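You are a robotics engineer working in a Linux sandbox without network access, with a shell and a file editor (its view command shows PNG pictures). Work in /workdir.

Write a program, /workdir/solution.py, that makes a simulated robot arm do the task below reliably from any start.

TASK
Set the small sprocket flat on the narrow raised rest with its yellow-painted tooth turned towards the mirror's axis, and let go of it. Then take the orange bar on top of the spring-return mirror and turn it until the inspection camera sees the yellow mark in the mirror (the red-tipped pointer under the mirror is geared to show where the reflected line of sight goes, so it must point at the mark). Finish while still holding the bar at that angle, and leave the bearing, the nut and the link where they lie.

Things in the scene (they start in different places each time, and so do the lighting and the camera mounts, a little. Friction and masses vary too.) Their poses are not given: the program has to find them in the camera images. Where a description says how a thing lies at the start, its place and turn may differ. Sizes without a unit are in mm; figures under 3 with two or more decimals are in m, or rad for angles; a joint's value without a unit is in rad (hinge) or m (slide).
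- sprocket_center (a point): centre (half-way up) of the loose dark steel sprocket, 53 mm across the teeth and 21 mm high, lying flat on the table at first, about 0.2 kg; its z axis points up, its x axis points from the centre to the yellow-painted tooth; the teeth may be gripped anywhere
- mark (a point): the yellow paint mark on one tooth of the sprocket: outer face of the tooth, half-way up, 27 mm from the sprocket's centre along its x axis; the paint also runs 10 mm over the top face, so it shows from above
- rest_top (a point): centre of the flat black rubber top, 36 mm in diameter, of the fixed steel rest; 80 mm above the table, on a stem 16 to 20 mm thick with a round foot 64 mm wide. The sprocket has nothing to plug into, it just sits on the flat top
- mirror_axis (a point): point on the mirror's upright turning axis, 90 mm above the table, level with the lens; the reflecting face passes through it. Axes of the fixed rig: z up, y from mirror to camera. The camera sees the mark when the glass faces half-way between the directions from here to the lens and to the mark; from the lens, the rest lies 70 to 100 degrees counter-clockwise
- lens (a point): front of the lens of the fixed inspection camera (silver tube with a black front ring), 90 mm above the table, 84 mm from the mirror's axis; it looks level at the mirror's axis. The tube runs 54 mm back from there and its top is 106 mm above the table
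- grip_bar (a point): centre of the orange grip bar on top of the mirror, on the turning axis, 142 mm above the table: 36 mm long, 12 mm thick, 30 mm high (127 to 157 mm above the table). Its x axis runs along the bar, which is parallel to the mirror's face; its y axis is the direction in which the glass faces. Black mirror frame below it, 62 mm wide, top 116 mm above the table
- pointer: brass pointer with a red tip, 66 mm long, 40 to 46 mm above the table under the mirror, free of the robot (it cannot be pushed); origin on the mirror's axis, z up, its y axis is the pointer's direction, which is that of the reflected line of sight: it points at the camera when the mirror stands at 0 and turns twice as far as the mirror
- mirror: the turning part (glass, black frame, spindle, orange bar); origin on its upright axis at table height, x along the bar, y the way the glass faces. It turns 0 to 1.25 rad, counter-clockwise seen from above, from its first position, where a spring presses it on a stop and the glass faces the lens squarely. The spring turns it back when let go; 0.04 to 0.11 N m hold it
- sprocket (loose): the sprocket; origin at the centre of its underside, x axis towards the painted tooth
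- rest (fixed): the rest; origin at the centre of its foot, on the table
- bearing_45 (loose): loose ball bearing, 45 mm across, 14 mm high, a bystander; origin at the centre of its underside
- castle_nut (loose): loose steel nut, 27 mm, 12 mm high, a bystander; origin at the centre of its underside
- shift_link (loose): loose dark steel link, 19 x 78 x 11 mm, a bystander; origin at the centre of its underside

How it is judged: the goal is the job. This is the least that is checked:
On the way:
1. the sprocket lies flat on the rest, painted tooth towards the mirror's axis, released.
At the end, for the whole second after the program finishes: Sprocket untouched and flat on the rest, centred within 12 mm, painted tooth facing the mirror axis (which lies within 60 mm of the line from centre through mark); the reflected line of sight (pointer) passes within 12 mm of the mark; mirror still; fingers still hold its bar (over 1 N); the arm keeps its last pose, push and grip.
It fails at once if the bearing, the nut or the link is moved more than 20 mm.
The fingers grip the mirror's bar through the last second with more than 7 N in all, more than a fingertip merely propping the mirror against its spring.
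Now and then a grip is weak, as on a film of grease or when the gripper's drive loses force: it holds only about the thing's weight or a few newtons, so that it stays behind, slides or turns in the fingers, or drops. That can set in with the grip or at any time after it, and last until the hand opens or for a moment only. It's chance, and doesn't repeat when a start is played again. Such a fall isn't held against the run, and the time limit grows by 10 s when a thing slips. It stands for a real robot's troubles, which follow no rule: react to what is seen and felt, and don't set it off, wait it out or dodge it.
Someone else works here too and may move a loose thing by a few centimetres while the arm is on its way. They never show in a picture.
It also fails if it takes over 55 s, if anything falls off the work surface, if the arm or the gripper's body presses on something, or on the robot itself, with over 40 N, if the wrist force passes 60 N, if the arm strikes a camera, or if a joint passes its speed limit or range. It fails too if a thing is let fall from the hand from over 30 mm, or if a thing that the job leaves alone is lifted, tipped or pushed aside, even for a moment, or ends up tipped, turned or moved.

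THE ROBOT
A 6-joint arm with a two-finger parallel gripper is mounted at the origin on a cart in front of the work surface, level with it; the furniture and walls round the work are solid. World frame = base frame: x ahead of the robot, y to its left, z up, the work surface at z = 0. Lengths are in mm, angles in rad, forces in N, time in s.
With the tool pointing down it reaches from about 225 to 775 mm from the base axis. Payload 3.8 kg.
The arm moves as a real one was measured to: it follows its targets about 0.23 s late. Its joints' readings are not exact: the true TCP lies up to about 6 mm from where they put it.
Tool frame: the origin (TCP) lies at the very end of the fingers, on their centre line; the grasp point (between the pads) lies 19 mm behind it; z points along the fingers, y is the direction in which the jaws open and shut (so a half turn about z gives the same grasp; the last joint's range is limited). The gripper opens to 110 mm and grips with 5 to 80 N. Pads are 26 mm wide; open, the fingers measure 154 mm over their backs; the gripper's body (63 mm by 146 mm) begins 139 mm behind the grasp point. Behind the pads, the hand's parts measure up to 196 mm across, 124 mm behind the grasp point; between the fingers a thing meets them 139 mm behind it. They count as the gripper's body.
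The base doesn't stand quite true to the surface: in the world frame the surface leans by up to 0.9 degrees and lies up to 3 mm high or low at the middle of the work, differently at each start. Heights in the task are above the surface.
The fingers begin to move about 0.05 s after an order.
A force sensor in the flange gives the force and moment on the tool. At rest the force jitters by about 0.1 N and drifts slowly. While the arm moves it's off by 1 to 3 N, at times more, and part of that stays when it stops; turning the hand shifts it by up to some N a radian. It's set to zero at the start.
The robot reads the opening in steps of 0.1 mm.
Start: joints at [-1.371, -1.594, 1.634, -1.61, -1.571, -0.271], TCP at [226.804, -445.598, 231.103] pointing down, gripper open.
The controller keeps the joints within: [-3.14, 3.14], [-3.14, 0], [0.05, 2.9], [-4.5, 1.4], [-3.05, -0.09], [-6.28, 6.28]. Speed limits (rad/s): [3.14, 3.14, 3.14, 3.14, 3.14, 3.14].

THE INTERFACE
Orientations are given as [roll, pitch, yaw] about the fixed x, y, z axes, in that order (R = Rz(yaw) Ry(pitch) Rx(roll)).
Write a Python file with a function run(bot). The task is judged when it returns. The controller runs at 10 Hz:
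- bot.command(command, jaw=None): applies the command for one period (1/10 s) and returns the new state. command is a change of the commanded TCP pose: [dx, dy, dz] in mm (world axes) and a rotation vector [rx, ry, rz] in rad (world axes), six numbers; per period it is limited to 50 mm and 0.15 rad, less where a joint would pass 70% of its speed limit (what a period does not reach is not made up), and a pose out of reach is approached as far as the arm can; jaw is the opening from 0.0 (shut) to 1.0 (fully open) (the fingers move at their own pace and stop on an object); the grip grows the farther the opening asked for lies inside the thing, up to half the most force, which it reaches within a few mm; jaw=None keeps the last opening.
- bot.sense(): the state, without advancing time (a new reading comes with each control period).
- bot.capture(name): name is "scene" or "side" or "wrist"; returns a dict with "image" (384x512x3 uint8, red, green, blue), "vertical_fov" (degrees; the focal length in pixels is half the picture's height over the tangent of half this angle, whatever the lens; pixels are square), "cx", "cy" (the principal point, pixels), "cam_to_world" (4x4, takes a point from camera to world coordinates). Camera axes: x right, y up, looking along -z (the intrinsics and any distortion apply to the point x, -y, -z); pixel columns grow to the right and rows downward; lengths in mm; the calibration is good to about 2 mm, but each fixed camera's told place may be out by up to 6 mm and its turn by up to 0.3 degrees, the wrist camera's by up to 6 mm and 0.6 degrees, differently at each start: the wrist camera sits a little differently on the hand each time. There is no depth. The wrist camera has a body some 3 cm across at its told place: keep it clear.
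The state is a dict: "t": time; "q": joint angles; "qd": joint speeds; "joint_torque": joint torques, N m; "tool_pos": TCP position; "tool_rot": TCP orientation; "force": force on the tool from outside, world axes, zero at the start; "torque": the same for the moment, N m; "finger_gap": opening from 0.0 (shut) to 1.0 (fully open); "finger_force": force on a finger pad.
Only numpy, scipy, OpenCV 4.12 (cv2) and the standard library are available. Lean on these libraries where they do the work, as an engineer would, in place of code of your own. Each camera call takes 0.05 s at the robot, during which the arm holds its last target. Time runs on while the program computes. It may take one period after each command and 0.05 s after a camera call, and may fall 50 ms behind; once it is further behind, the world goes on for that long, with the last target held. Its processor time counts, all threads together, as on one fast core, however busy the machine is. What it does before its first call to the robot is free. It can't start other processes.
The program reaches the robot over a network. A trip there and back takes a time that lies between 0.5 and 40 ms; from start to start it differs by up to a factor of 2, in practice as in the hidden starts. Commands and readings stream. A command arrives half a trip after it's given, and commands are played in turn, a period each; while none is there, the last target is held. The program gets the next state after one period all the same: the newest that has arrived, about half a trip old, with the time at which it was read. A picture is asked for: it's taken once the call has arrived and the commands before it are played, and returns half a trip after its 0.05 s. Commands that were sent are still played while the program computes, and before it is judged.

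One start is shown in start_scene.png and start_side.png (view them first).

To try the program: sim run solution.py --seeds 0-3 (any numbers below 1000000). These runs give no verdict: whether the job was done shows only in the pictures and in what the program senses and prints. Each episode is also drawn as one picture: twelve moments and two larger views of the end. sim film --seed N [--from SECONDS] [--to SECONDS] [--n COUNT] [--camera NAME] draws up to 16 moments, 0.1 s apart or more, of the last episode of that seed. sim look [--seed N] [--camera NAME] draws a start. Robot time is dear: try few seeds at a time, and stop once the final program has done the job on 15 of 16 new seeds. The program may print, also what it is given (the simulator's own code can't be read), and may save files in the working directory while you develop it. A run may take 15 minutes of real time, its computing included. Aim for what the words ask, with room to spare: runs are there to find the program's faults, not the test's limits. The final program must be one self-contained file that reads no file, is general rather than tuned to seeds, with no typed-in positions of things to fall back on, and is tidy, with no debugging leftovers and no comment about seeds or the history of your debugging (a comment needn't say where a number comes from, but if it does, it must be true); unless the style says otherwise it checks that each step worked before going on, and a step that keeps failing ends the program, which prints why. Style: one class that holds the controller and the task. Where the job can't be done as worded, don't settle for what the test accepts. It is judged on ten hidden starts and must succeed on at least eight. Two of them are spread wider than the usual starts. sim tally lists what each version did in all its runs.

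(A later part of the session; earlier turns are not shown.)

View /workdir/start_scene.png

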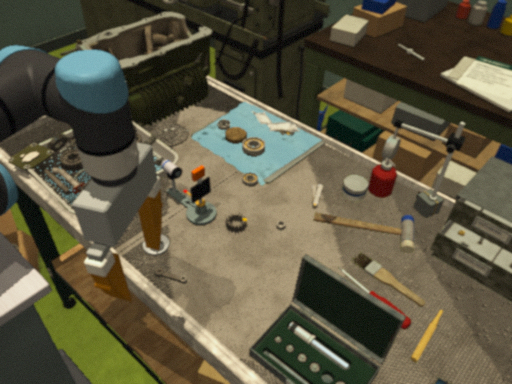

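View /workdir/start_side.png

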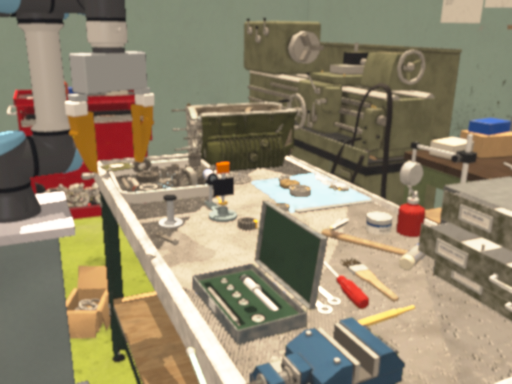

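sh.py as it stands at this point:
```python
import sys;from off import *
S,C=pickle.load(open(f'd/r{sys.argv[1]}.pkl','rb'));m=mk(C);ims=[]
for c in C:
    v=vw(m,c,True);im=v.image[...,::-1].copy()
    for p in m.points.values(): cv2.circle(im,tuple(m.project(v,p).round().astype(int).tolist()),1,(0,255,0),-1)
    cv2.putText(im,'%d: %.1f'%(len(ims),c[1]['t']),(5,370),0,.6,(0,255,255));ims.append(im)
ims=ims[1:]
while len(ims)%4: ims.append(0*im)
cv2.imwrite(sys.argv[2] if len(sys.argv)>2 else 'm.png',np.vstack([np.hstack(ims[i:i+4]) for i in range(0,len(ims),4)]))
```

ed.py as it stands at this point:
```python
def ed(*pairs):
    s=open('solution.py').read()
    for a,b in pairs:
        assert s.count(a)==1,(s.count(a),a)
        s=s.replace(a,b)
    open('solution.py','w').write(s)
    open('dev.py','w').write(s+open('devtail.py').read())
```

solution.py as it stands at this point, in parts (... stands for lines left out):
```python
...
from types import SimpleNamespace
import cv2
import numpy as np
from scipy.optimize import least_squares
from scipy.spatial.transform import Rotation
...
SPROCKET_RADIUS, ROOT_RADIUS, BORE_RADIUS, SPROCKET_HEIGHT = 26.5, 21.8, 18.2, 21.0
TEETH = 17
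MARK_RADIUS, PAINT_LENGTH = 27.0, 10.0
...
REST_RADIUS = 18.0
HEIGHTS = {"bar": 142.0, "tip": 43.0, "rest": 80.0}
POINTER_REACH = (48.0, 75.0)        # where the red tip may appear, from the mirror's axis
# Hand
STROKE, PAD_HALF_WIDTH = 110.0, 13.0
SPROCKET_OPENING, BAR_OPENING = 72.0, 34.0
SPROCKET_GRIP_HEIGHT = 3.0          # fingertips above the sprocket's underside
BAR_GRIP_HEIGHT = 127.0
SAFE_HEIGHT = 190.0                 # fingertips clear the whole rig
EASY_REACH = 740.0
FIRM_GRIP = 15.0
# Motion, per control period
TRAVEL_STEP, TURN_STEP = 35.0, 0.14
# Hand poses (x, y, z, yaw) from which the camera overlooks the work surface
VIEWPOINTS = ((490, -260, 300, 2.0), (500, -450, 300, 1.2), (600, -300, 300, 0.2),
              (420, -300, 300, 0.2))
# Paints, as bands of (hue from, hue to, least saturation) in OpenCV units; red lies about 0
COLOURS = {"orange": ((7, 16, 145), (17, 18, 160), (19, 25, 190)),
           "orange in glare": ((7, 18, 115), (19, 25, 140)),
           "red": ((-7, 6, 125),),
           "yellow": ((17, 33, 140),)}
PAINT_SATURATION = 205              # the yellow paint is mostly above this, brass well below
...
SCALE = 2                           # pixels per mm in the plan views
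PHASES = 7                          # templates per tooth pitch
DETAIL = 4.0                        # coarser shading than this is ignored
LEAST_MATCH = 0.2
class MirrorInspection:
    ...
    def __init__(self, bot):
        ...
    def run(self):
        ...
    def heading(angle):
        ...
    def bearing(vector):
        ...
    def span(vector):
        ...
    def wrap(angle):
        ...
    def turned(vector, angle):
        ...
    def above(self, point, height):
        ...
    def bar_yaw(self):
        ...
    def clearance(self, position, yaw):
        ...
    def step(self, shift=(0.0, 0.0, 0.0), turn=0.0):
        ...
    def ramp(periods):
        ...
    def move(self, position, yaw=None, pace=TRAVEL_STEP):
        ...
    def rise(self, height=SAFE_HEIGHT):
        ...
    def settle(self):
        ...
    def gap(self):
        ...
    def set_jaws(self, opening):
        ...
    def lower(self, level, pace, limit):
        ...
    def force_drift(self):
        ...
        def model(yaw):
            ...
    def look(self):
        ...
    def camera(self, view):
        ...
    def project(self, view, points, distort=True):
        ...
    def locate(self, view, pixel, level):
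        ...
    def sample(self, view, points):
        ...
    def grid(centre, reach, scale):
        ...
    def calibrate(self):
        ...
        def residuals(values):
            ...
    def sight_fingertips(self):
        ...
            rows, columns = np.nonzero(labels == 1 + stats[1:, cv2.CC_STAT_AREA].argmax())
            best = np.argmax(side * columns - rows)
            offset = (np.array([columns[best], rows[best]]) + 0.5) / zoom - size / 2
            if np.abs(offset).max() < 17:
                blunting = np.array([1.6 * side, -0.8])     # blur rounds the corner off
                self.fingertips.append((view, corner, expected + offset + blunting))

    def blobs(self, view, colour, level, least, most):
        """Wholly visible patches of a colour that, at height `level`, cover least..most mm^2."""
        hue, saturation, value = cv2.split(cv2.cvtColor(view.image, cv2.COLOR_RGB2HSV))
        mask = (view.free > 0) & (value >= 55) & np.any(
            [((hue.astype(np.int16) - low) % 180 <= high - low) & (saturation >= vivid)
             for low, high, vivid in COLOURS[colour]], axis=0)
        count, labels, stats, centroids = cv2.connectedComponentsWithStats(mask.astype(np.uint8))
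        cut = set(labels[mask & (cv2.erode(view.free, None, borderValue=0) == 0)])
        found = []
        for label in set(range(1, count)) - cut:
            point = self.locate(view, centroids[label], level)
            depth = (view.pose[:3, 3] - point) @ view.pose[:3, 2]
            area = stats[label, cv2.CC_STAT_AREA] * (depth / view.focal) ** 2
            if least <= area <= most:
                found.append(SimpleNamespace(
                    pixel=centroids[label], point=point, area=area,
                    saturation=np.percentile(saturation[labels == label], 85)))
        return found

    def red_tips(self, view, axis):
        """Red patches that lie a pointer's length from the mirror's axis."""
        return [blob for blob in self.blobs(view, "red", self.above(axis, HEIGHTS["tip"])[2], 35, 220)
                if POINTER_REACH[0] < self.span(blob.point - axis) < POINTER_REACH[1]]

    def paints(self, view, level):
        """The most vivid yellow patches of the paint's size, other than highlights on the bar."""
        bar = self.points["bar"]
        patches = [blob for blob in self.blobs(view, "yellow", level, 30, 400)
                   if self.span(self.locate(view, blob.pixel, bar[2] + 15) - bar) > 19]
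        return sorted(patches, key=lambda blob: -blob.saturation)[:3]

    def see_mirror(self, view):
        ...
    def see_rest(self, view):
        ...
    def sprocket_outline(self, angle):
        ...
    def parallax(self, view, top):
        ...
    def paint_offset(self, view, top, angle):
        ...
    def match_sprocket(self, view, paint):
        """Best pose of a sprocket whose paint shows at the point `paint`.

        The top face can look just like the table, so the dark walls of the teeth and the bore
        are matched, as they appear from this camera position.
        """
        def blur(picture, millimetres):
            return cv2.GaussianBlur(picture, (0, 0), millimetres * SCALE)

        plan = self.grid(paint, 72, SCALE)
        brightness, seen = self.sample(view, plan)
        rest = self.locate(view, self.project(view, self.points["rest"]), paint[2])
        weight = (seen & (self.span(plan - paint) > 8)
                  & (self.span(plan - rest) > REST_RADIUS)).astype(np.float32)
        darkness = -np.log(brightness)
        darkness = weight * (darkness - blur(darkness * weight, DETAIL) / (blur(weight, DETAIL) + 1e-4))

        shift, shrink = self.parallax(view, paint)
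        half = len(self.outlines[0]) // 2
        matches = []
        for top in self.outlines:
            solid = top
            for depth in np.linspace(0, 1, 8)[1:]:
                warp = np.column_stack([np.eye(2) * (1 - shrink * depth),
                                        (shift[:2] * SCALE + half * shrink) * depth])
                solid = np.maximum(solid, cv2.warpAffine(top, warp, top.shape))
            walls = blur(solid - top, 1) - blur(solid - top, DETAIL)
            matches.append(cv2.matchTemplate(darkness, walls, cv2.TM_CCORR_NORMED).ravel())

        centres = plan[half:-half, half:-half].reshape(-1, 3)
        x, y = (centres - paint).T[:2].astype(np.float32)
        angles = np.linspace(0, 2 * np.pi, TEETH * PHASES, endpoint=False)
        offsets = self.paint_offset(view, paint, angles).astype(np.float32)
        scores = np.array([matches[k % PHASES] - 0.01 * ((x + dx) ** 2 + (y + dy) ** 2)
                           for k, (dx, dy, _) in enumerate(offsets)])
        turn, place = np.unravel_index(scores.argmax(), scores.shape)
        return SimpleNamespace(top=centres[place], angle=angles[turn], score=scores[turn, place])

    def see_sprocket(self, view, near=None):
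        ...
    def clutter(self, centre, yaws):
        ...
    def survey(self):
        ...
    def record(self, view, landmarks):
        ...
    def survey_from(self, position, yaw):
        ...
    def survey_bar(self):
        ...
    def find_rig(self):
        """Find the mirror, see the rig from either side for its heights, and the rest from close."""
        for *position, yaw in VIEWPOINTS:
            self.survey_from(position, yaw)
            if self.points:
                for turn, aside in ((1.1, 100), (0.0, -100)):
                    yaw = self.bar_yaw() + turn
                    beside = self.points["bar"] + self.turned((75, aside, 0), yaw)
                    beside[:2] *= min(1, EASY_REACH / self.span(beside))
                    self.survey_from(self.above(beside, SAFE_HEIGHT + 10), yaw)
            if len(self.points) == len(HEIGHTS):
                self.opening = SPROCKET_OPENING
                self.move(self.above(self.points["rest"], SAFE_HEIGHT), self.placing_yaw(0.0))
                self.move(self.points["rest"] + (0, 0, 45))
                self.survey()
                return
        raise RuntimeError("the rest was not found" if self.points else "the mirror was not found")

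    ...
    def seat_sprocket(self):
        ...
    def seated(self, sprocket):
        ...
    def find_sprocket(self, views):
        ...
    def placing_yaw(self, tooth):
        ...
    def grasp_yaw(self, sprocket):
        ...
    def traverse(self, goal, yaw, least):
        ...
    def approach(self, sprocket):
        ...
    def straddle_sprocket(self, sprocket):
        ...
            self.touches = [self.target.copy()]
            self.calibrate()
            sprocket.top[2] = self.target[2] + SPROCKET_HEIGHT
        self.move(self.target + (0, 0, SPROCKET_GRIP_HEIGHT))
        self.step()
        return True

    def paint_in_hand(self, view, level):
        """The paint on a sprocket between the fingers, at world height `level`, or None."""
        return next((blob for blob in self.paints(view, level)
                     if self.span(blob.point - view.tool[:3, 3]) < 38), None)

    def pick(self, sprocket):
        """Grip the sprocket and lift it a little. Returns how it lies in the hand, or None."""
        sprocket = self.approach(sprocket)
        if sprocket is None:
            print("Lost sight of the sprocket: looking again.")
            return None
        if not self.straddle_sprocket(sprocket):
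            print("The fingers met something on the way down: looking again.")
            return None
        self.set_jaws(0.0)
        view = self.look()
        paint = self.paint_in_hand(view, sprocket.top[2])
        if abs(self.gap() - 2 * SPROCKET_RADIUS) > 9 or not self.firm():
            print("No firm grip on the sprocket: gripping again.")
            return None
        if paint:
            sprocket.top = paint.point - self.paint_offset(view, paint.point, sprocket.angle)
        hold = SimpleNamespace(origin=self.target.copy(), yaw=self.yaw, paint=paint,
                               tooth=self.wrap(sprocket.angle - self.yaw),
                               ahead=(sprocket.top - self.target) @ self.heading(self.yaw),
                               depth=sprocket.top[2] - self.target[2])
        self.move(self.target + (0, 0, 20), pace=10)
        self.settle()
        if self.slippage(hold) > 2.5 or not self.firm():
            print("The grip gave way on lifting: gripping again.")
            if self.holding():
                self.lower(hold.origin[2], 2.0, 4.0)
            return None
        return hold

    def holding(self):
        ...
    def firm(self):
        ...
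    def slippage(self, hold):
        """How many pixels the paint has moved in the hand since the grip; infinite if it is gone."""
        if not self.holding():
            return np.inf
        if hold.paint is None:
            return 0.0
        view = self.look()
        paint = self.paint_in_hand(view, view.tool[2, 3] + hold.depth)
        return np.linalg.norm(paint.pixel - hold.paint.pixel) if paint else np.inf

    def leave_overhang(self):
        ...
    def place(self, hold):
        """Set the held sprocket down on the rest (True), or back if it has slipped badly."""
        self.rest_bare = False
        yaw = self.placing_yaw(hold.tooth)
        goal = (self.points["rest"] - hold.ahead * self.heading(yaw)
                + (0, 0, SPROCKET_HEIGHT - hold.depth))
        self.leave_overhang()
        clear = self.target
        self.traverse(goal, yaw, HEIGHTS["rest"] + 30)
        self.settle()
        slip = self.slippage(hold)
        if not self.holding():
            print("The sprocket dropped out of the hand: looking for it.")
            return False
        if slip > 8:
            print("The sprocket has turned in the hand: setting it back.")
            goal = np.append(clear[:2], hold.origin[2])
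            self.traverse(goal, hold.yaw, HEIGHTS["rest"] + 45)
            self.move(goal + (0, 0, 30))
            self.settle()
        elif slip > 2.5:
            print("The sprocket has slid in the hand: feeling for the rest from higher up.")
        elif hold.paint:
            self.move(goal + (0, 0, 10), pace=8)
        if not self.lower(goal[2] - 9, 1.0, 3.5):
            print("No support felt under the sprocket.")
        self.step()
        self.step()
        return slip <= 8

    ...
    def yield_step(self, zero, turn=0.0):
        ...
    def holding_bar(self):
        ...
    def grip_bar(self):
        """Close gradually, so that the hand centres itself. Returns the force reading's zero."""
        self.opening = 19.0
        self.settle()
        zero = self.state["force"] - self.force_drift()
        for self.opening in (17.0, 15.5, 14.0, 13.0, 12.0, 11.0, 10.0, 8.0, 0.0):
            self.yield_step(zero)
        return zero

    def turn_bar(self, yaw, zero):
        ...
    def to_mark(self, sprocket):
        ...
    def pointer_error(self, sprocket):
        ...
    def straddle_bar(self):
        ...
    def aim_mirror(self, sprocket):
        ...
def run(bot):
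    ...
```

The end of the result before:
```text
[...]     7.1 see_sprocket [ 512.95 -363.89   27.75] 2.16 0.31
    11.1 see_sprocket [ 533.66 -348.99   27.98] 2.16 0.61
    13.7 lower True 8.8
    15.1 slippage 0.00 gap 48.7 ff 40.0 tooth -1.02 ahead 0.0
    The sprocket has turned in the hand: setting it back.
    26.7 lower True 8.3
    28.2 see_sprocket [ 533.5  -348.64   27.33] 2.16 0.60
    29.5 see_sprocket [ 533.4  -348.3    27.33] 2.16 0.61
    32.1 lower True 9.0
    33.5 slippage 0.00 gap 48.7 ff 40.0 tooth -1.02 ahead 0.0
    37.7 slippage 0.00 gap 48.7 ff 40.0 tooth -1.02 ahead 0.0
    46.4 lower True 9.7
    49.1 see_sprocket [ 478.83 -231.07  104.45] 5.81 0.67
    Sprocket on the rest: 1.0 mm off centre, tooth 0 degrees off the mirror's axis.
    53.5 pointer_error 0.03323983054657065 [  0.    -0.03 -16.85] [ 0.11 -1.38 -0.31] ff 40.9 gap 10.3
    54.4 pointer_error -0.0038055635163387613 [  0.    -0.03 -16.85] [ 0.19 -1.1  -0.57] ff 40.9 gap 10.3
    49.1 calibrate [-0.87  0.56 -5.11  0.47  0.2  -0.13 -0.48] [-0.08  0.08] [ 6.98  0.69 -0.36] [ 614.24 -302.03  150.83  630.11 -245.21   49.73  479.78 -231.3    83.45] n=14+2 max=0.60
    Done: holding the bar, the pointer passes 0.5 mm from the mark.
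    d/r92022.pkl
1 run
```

```bash
cd /workdir; python3 sh.py 85863 m.png; python3 sh.py 6507 a.png;python3 sh.py 92022 b.png; python3 -c "
import cv2,numpy as np
cv2.imwrite('m2.png',np.vstack([cv2.imread('a.png')[:768],cv2.imread('b.png')[:768]]))"
```

View /workdir/m.png

View /workdir/m2.png

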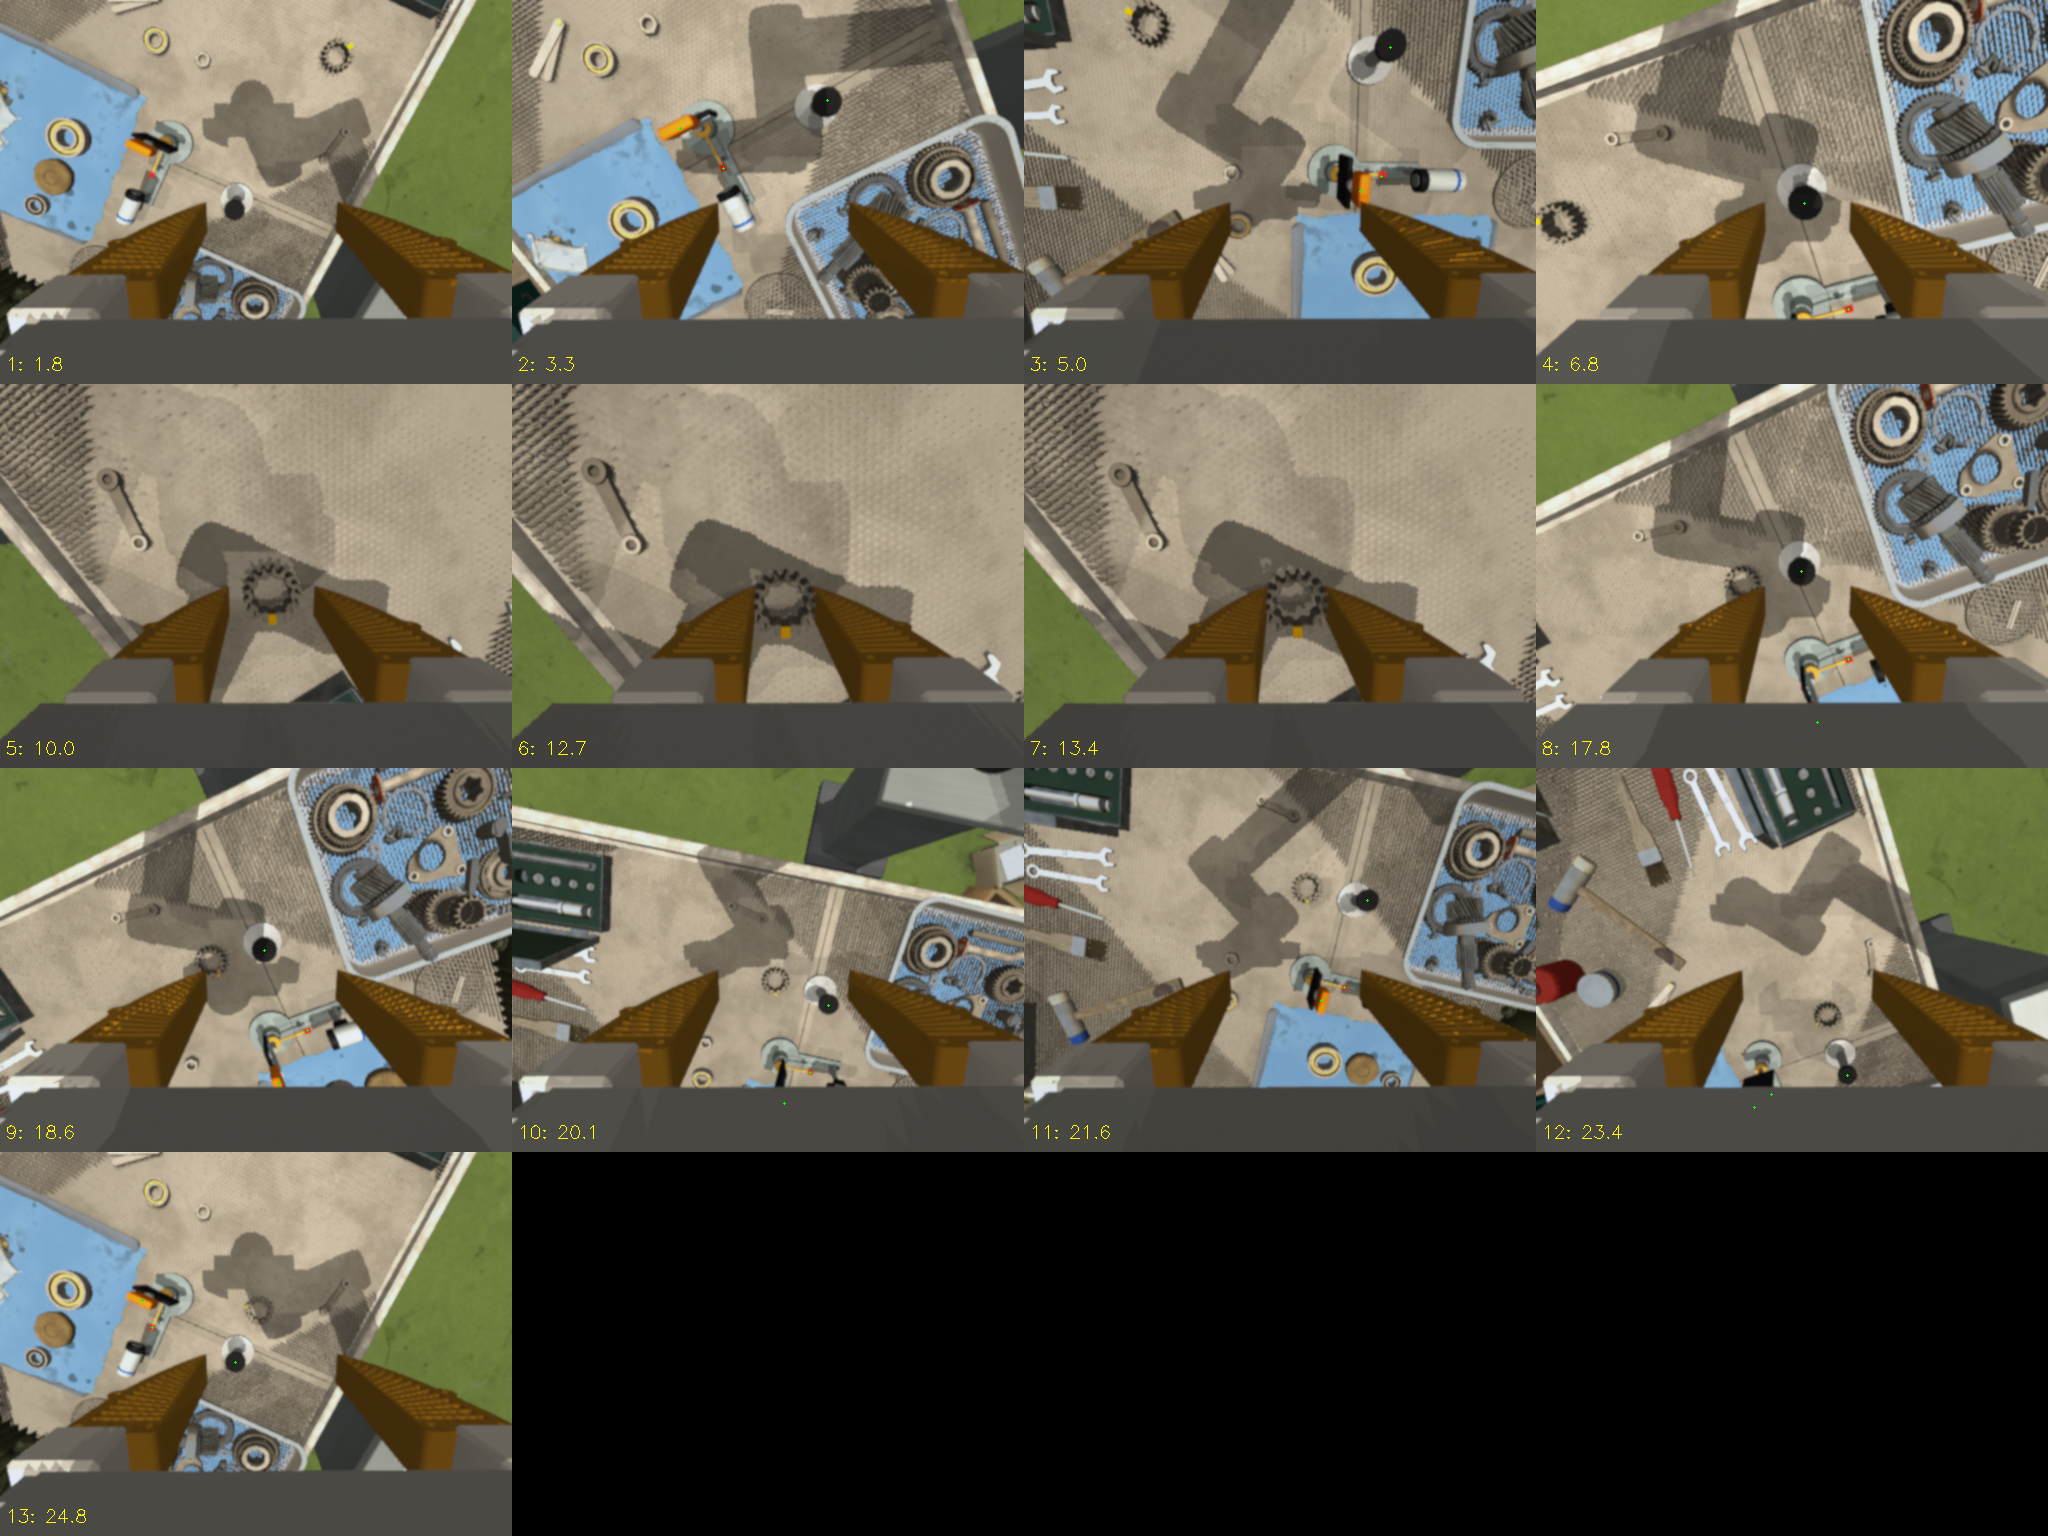

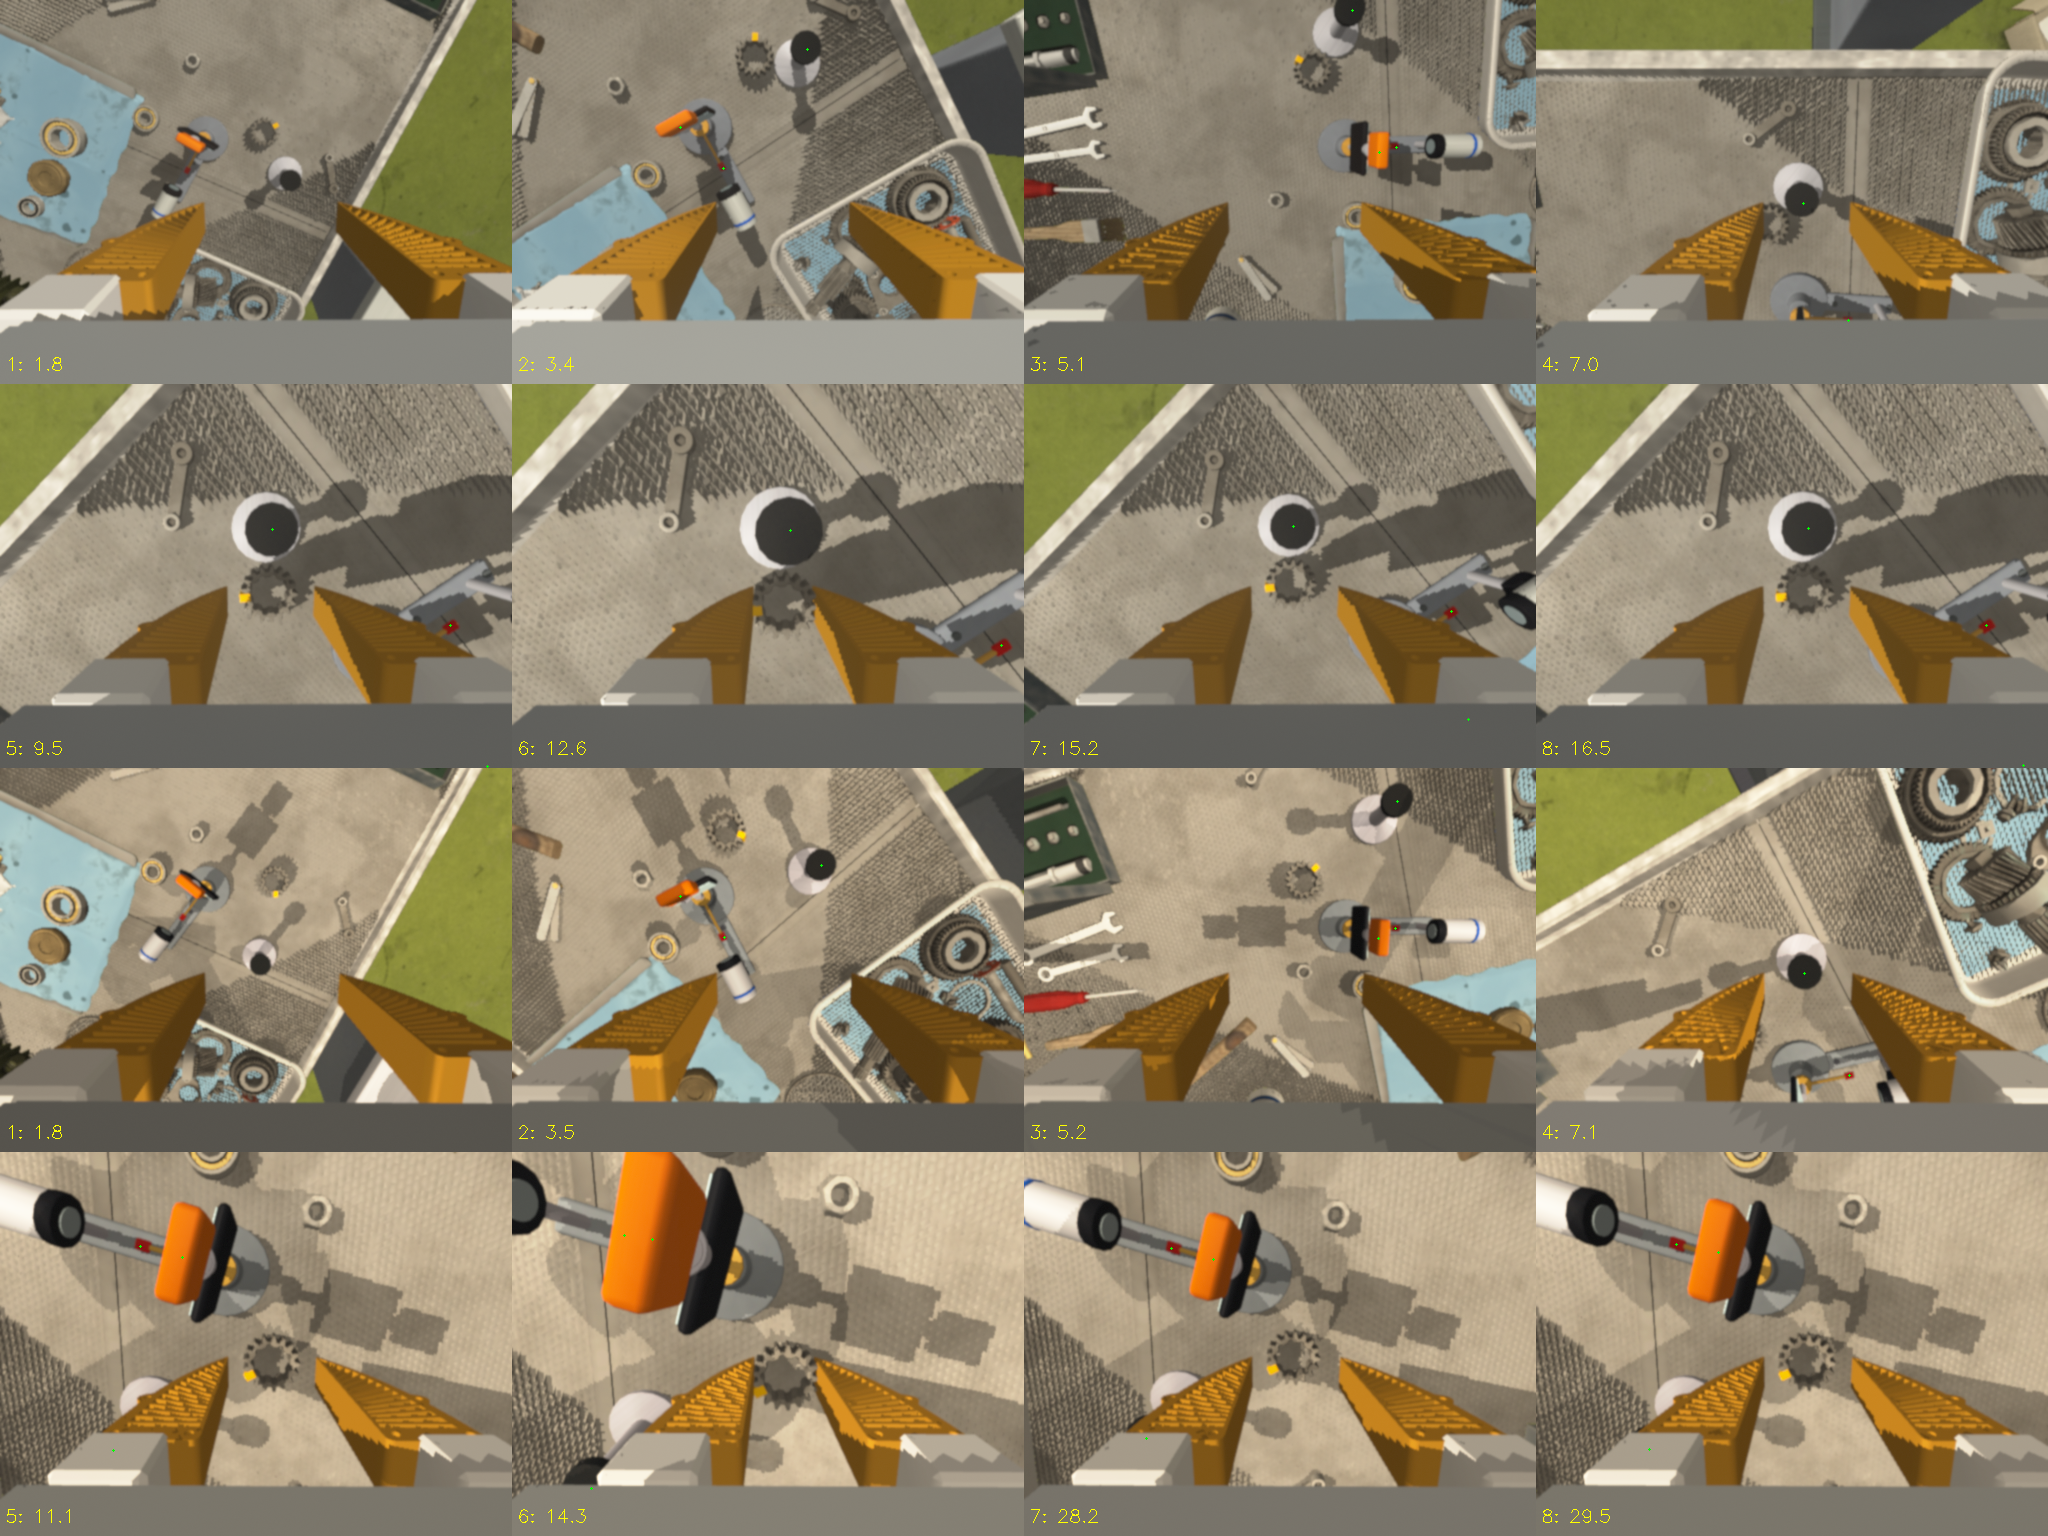

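```bash
cd /workdir; python3 - <<'E'
from ed import ed
s=open('solution.py').read()
def between(a,b): return s[s.index(a):s.index(b)]
ed((between("        if slip > 8:","        if not self.lower(goal[2] - 9"),'''        if slip > BAD_SLIP:
            print("The sprocket has turned in the hand: setting it back.")
            goal = np.append(clear[:2], hold.origin[2])
            self.traverse(goal, hold.yaw, HEIGHTS["rest"] + 45)
        elif slip > SLIGHT_SLIP:
            print("The sprocket has slid in the hand: feeling for the rest from higher up.")
        if self.target[2] > goal[2] + 35:
            self.move(goal + (0, 0, 22), pace=25)
            self.settle()
        sure = hold.paint is not None and slip <= SLIGHT_SLIP
        self.move(goal + (0, 0, 10 if sure else 20), pace=8)
'''),
("return slip <= 8","return slip <= BAD_SLIP"),
("self.slippage(hold) > 2.5","self.slippage(hold) > SLIGHT_SLIP"),
("FIRM_GRIP = 15.0\n","FIRM_GRIP = 15.0\nSLIGHT_SLIP, BAD_SLIP = 2.5, 8.0    # pixels that the paint has moved in the hand\n"),
("(0.0, -100))","(0.0, -80))"),
('''least, most):
        """Wholly visible patches of a colour that, at height `level`, cover least..most mm^2."""''','''least, most, whole=True):
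        """Patches of a colour that, at height `level`, cover least..most mm^2.

        With `whole`, those cut off by the hand or the picture's edge are left out.
        """'''),
("set(range(1, count)) - cut:","set(range(1, count)) - (cut if whole else set()):"),
("def paints(self, view, level):","def paints(self, view, level, whole=True):"),
('"yellow", level, 30, 400)','"yellow", level, 30, 400, whole)'),
("def paint_in_hand(self, view, level):","def paint_in_hand(self, view, level, whole=True):"),
("in self.paints(view, level)\n","in self.paints(view, level, whole)\n"),
("view.tool[2, 3] + hold.depth)","view.tool[2, 3] + hold.depth, whole=False)"),
('''        """How many pixels the paint has moved in the hand since the grip; infinite if it is gone."""''','''        """How many pixels the paint has moved in the hand since the grip.

        Infinite if it is gone; zero if a finger has hidden it all along.
        """'''),
("""        for self.opening in (17.0, 15.5, 14.0, 13.0, 12.0, 11.0, 10.0, 8.0, 0.0):
""","""        for opening in (17.0, 15.5, 14.0, 13.0, 12.0, 11.0, 10.0, 8.0, 0.0):
            self.opening = opening
"""),
("""        darkness = weight * (darkness - blur(darkness * weight, DETAIL) / (blur(weight, DETAIL) + 1e-4))
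""","""        shading = blur(darkness * weight, DETAIL) / (blur(weight, DETAIL) + 1e-4)
        darkness = weight * (darkness - shading)
"""),
)
E
sed -n '/finding the rig/,$p' solution.py
```

```bash
cd /workdir; sim run solution.py --seeds 100-107
```

```text
    # --------------------------------------------------------- finding the rig

    def survey(self):
        """Stand still, look, and refine the calibration with the landmarks in view."""
        self.settle()
        self.free_forces.append((self.yaw, self.state["force"]))
        view = self.look()
        self.overviews.append(view)
        self.record(view, self.see_mirror(view))
        if self.points:
            if self.rest_bare:
                self.record(view, self.see_rest(view))
            self.calibrate()
        return view

    def record(self, view, landmarks):
        for name, blob in landmarks.items():
            if self.span(blob.point - self.points.setdefault(name, blob.point)) < 30:
                self.sightings.append((view, name, blob.pixel))

    def survey_from(self, position, yaw):
        self.rise()
        self.move(np.array(position, float), yaw)
        return self.survey()

    def survey_bar(self):
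        return self.survey_from(self.above(self.points["bar"], SAFE_HEIGHT), self.bar_yaw())

    def find_rig(self):
        """Find the mirror, see the rig from either side for its heights, and the rest from close."""
        for *position, yaw in VIEWPOINTS:
            self.survey_from(position, yaw)
            if self.points:
                for turn, aside in ((1.1, 100), (0.0, -80)):
                    yaw = self.bar_yaw() + turn
                    beside = self.points["bar"] + self.turned((75, aside, 0), yaw)
                    beside[:2] *= min(1, EASY_REACH / self.span(beside))
                    self.survey_from(self.above(beside, SAFE_HEIGHT + 10), yaw)
            if len(self.points) == len(HEIGHTS):
                self.opening = SPROCKET_OPENING
                self.move(self.above(self.points["rest"], SAFE_HEIGHT), self.placing_yaw(0.0))
                self.move(self.points["rest"] + (0, 0, 45))
                self.survey()
                return
        raise RuntimeError("the rest was not found" if self.points else "the mirror was not found")

    # ---------------------------------------------------- seating the sprocket

    def seat_sprocket(self):
        """Pick and place until the sprocket, seen from above the bar, lies properly on the rest."""
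        sprocket = self.find_sprocket(self.overviews[::-1])
        for _ in range(6):
            hold = self.pick(sprocket)
            placed = hold is not None and self.place(hold)
            self.set_jaws(SPROCKET_OPENING)
            if placed:
                view = self.survey_bar()
            else:
                self.rise(self.target[2] + 50 if self.target[2] < 100 else SAFE_HEIGHT)
                view = self.survey()
            sprocket = self.find_sprocket([view])
            if self.seated(sprocket):
                return sprocket
        raise RuntimeError("the sprocket could not be seated on the rest")

    def seated(self, sprocket):
        if not sprocket.on_rest:
            return False
        off_centre = self.span(sprocket.top - self.points["rest"])
        to_axis = self.bearing(self.points["bar"] - sprocket.top)
        off_angle = np.degrees(abs(self.wrap(to_axis - sprocket.angle)))
        print(f"Sprocket on the rest: {off_centre:.1f} mm off centre, "
              f"tooth {off_angle:.0f} degrees off the mirror's axis.")
        return off_centre < 6 and off_angle < 11

    def find_sprocket(self, views):
        """Find it in the given views, newest first, or else from higher up and the viewpoints."""
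        fits = [fit for fit in map(self.see_sprocket, views) if fit]
        if fits:
            best = max(fit.score for fit in fits)
            return next(fit for fit in fits if fit.score > 0.7 * best)
        self.rise()
        self.opening = STROKE
        for *position, yaw in ((*self.above(self.target, 230), self.yaw), *VIEWPOINTS[::-1]):
            if sprocket := self.see_sprocket(self.survey_from(position, yaw)):
                return sprocket
        raise RuntimeError("the sprocket was not found lying flat with its paint up")

    def placing_yaw(self, tooth):
        """Yaw that turns a tooth, held at angle `tooth` in the hand, to the mirror's axis."""
        yaw = self.bearing(self.points["bar"] - self.points["rest"]) - tooth
        return self.bar_yaw() + self.wrap(yaw - self.bar_yaw())

    def grasp_yaw(self, sprocket):
        """A yaw with room at both ends of the carry, keeping the paint away from the pads."""
        teeth = (np.arange(-8, 8) + 0.5) * np.pi / TEETH
        yaws = sprocket.angle - teeth
        grip = sprocket.top + (0, 0, SPROCKET_GRIP_HEIGHT - SPROCKET_HEIGHT)
        release = self.points["rest"] + (0, 0, SPROCKET_GRIP_HEIGHT)
        room = np.array([min(self.clearance(grip, yaw), self.clearance(release, self.placing_yaw(tooth)))
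                         for yaw, tooth in zip(yaws, teeth)])
        cost = 0.3 * teeth ** 2 + (np.maximum(25 - room, 0) / 12) ** 2
        if not sprocket.on_rest:
            cost += 3 * self.clutter(sprocket.top, yaws)
        middle = np.clip(self.bar_yaw(), self.start_yaw - 2.2, self.start_yaw + 2.2)
        return middle + self.wrap(yaws[cost.argmin()] - middle)

    def traverse(self, goal, yaw, least):
        """Go over `goal` at the lowest height, from `least` up, at which the way is clear."""
        shares = np.linspace(0, 1, 15)
        for height in (*np.arange(least, SAFE_HEIGHT, 28), SAFE_HEIGHT):
            start, end = self.above(self.target, height), self.above(goal, height)
            if all(self.clearance(start + share * (end - start),
                                  self.yaw + share * (yaw - self.yaw)) > 15 for share in shares):
                break
        self.rise(height)
        self.move(end, yaw)

    def approach(self, sprocket):
        """Hover just over the sprocket, following it if it has been moved. None if it is lost."""
        self.opening = SPROCKET_OPENING
        for _ in range(4):
            self.traverse(sprocket.top, self.grasp_yaw(sprocket),
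                          np.clip(self.target[2], sprocket.top[2] + 30, 134))
            self.move(sprocket.top + (0, 0, 20), pace=25)
            self.settle()
            expected, sprocket = sprocket, self.see_sprocket(self.look(), sprocket.top)
            if sprocket is None:
                # Found again just where it was lost: it is there, but hidden from this side.
                hidden = self.lost_at is not None and self.span(expected.top - self.lost_at) < 6
                self.lost_at = expected.top
                return expected if hidden else None
            if (self.span(sprocket.top - expected.top) < 8
                    and abs(self.wrap(sprocket.angle - expected.angle)) < 0.2):
                return sprocket
            print("The sprocket is not where it was: following it.")
        return None

    def straddle_sprocket(self, sprocket):
        """Bring the open fingers down round the sprocket, taking the table's height by touch."""
        self.move(sprocket.top + (0, 0, 12))
        base = sprocket.top[2] - SPROCKET_HEIGHT
        if sprocket.on_rest:
            return not self.lower(base + SPROCKET_GRIP_HEIGHT, 3.0, 5.0)
        if self.lower(base + 10, 3.0, 5.0):
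            return False
        if self.lower(base - 9, 1.2, 3.0):
            self.touches = [self.target.copy()]
            self.calibrate()
            sprocket.top[2] = self.target[2] + SPROCKET_HEIGHT
        self.move(self.target + (0, 0, SPROCKET_GRIP_HEIGHT))
        self.step()
        return True

    def paint_in_hand(self, view, level, whole=True):
        """The paint on a sprocket between the fingers, at world height `level`, or None."""
        return next((blob for blob in self.paints(view, level, whole)
                     if self.span(blob.point - view.tool[:3, 3]) < 38), None)

    def pick(self, sprocket):
        """Grip the sprocket and lift it a little. Returns how it lies in the hand, or None."""
        sprocket = self.approach(sprocket)
        if sprocket is None:
            print("Lost sight of the sprocket: looking again.")
            return None
        if not self.straddle_sprocket(sprocket):
            print("The fingers met something on the way down: looking again.")
            return None
        self.set_jaws(0.0)
        view = self.look()
        paint = self.paint_in_hand(view, sprocket.top[2])
        if abs(self.gap() - 2 * SPROCKET_RADIUS) > 9 or not self.firm():
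            print("No firm grip on the sprocket: gripping again.")
            return None
        if paint:
            sprocket.top = paint.point - self.paint_offset(view, paint.point, sprocket.angle)
        hold = SimpleNamespace(origin=self.target.copy(), yaw=self.yaw, paint=paint,
                               tooth=self.wrap(sprocket.angle - self.yaw),
                               ahead=(sprocket.top - self.target) @ self.heading(self.yaw),
                               depth=sprocket.top[2] - self.target[2])
        self.move(self.target + (0, 0, 20), pace=10)
        self.settle()
        if self.slippage(hold) > SLIGHT_SLIP or not self.firm():
            print("The grip gave way on lifting: gripping again.")
            if self.holding():
                self.lower(hold.origin[2], 2.0, 4.0)
            return None
        return hold

    def holding(self):
        return self.gap() > 3

    def firm(self):
        return self.state["finger_force"] > FIRM_GRIP

    def slippage(self, hold):
        """How many pixels the paint has moved in the hand since the grip.

        Infinite if it is gone; zero if a finger has hidden it all along.
        """
        if not self.holding():
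            return np.inf
        if hold.paint is None:
            return 0.0
        view = self.look()
        paint = self.paint_in_hand(view, view.tool[2, 3] + hold.depth, whole=False)
        return np.linalg.norm(paint.pixel - hold.paint.pixel) if paint else np.inf

    def leave_overhang(self):
        """Draw a sprocket that had fallen under the rest's top or the mirror out sideways."""
        for name, radius in (("rest", REST_RADIUS), ("bar", 32)):
            away = self.target - self.points[name]
            lacking = radius + SPROCKET_RADIUS + 8 - self.span(away)
            if lacking > 0 and self.target[2] < self.points["rest"][2]:
                self.move(self.target + lacking * self.heading(self.bearing(away)), pace=10)

    def place(self, hold):
        """Set the held sprocket down on the rest (True), or back if it has slipped badly."""
        self.rest_bare = False
        yaw = self.placing_yaw(hold.tooth)
        goal = (self.points["rest"] - hold.ahead * self.heading(yaw)
                + (0, 0, SPROCKET_HEIGHT - hold.depth))
        self.leave_overhang()
        clear = self.target
        self.traverse(goal, yaw, HEIGHTS["rest"] + 30)
        self.settle()
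        slip = self.slippage(hold)
        if not self.holding():
            print("The sprocket dropped out of the hand: looking for it.")
            return False
        if slip > BAD_SLIP:
            print("The sprocket has turned in the hand: setting it back.")
            goal = np.append(clear[:2], hold.origin[2])
            self.traverse(goal, hold.yaw, HEIGHTS["rest"] + 45)
        elif slip > SLIGHT_SLIP:
            print("The sprocket has slid in the hand: feeling for the rest from higher up.")
        if self.target[2] > goal[2] + 35:
            self.move(goal + (0, 0, 22), pace=25)
            self.settle()
        sure = hold.paint is not None and slip <= SLIGHT_SLIP
        self.move(goal + (0, 0, 10 if sure else 20), pace=8)
        if not self.lower(goal[2] - 9, 1.0, 3.5):
            print("No support felt under the sprocket.")
        self.step()
        self.step()
        return slip <= BAD_SLIP

    # ------------------------------------------------------- aiming the mirror

    def yield_step(self, zero, turn=0.0):
        """One period in which the hand gives way to the force from the mirror's bearing."""
        load = self.state["force"] - self.force_drift() - zero
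        excess = load - np.clip(load, -2.5, 2.5)
        self.step(np.clip(0.02 * excess, -0.5, 0.5), turn)

    def holding_bar(self):
        return self.firm() and 7 < self.gap() < 14

    def grip_bar(self):
        """Close gradually, so that the hand centres itself. Returns the force reading's zero."""
        self.opening = 19.0
        self.settle()
        zero = self.state["force"] - self.force_drift()
        for opening in (17.0, 15.5, 14.0, 13.0, 12.0, 11.0, 10.0, 8.0, 0.0):
            self.opening = opening
            self.yield_step(zero)
        return zero

    def turn_bar(self, yaw, zero):
        turn = yaw - self.yaw
        for share in (*self.ramp(abs(turn) / 0.07), 0, 0, 0, 0, 0):
            self.yield_step(zero, turn * share)

    def to_mark(self, sprocket):
        """From the mirror's axis to the mark."""
        return sprocket.top + MARK_RADIUS * self.heading(sprocket.angle) - self.points["bar"]

    def pointer_error(self, sprocket):
        """Angle from the pointer to the mark about the mirror's axis; None unless both show."""
        view, axis = self.look(), self.points["bar"]
        expected = sprocket.top + self.paint_offset(view, sprocket.top, sprocket.angle)
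        shift = min((blob.point - expected for blob in self.paints(view, sprocket.top[2])),
                    key=self.span, default=None)
        if shift is None or self.span(shift) > 10:
            return None
        wanted = self.bearing(self.to_mark(sprocket) + shift)
        return min((self.wrap(wanted - self.bearing(tip.point - axis))
                    for tip in self.red_tips(view, axis)), key=abs, default=None)

    def straddle_bar(self):
        """Bring the open fingers down round the bar."""
        for attempt in range(3):
            if attempt or self.span(self.target - self.points["bar"]) > 8:
                self.survey_bar()
            self.opening = BAR_OPENING
            self.move(self.above(self.points["bar"], 168), self.bar_yaw())
            if not self.lower(self.above(self.points["bar"], BAR_GRIP_HEIGHT)[2], 6.0, 8.0):
                return
        raise RuntimeError("the fingers keep meeting something on the way down to the bar")

    def aim_mirror(self, sprocket):
        """Turn the bar until the pointer is seen to point at the mark. Returns the miss in mm."""
        self.straddle_bar()
        to_mark = self.to_mark(sprocket)
        home = self.bar_yaw()
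        for _ in range(4):
            zero = self.grip_bar()
            error = self.wrap(self.bearing(to_mark) - home - np.pi / 2)
            for _ in range(5):
                if error is None or not self.holding_bar():
                    break
                self.turn_bar(np.clip(self.yaw + error / 2, home, home + 1.15), zero)
                error = self.pointer_error(sprocket)
                self.step()
                if error is not None and abs(error) * self.span(to_mark) < 3 and self.holding_bar():
                    return error * self.span(to_mark)
            print("The pointer is not seen on the mark: starting again." if self.holding_bar()
                  else "No firm grip on the bar: gripping again.")
            self.turn_bar(home, zero)
            self.set_jaws(BAR_OPENING)
        raise RuntimeError("the mirror could not be held with its pointer on the mark")


def run(bot):
    MirrorInspection(bot).run()
```

```text
seed 100: ran (26.67 s, 0.5 s of it while the program computed)
  peaks (forces smoothed over 0.04 s; joint_speed as a share of its limit): {'wrist_N': 18.25, 'joint_speed': 0.48}
  printed:
    Sprocket on the rest: 1.2 mm off centre, tooth 0 degrees off the mirror's axis.
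    Done: holding the bar, the pointer passes 0.7 mm from the mark.
seed 101: ran (30.72 s, 0.47 s of it while the program computed)
  peaks (forces smoothed over 0.04 s; joint_speed as a share of its limit): {'wrist_N': 18.15, 'joint_speed': 0.5}
  printed:
    Sprocket on the rest: 0.7 mm off centre, tooth 1 degrees off the mirror's axis.
    Done: holding the bar, the pointer passes 2.2 mm from the mark.
seed 102: ran (30.06 s, 0.55 s of it while the program computed)
  peaks (forces smoothed over 0.04 s; joint_speed as a share of its limit): {'wrist_N': 17.71, 'joint_speed': 0.45}; upsets: ['sprocket was moved 26 mm at 4.1 s']
  printed:
    The sprocket is not where it was: following it.
    Sprocket on the rest: 0.9 mm off centre, tooth 3 degrees off the mirror's axis.
    Done: holding the bar, the pointer passes 0.3 mm from the mark.
seed 103: ran (28.3 s, 0.45 s of it while the program computed)
  peaks (forces smoothed over 0.04 s; joint_speed as a share of its limit): {'wrist_N': 18.74, 'joint_speed': 0.5}; upsets: ['sprocket was moved 18 mm at 4.3 s']
  printed:
    Sprocket on the rest: 1.5 mm off centre, tooth 3 degrees off the mirror's axis.
    Done: holding the bar, the pointer passes 0.6 mm from the mark.
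seed 104: ran (26.46 s, 0.51 s of it while the program computed)
  peaks (forces smoothed over 0.04 s; joint_speed as a share of its limit): {'wrist_N': 22.11, 'joint_speed': 0.48}
  printed:
    Sprocket on the rest: 0.8 mm off centre, tooth 1 degrees off the mirror's axis.
    Done: holding the bar, the pointer passes 0.4 mm from the mark.
seed 105: ran (28.92 s, 0.57 s of it while the program computed)
  peaks (forces smoothed over 0.04 s; joint_speed as a share of its limit): {'wrist_N': 20.38, 'joint_speed': 0.49}; upsets: ['sprocket was moved 29 mm at 5.8 s']
  printed:
    The sprocket is not where it was: following it.
    Sprocket on the rest: 1.7 mm off centre, tooth 1 degrees off the mirror's axis.
    Done: holding the bar, the pointer passes 2.1 mm from the mark.
seed 106: ran (27.89 s, 0.44 s of it while the program computed)
  peaks (forces smoothed over 0.04 s; joint_speed as a share of its limit): {'wrist_N': 15.17, 'joint_speed': 0.49}
  printed:
    Sprocket on the rest: 0.4 mm off centre, tooth 1 degrees off the mirror's axis.
    Done: holding the bar, the pointer passes 0.6 mm from the mark.
seed 107: ran (28.75 s, 0.38 s of it while the program computed)
  peaks (forces smoothed over 0.04 s; joint_speed as a share of its limit): {'wrist_N': 20.23, 'joint_speed': 0.45}
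  printed:
    Sprocket on the rest: 1.1 mm off centre, tooth 2 degrees off the mirror's axis.
    Done: holding the bar, the pointer passes 1.0 mm from the mark.
seed 100 drawn, picture: /workdir/pics/film_36_100.png
seed 101 drawn, picture: /workdir/pics/film_36_101.png
seed 102 drawn, picture: /workdir/pics/film_36_102.png
seed 103 drawn, picture: /workdir/pics/film_36_103.png
seed 104 drawn, picture: /workdir/pics/film_36_104.png
seed 105 drawn, picture: /workdir/pics/film_36_105.png
seed 106 drawn, picture: /workdir/pics/film_36_106.png
seed 107 drawn, picture: /workdir/pics/film_36_107.png
8 run
```

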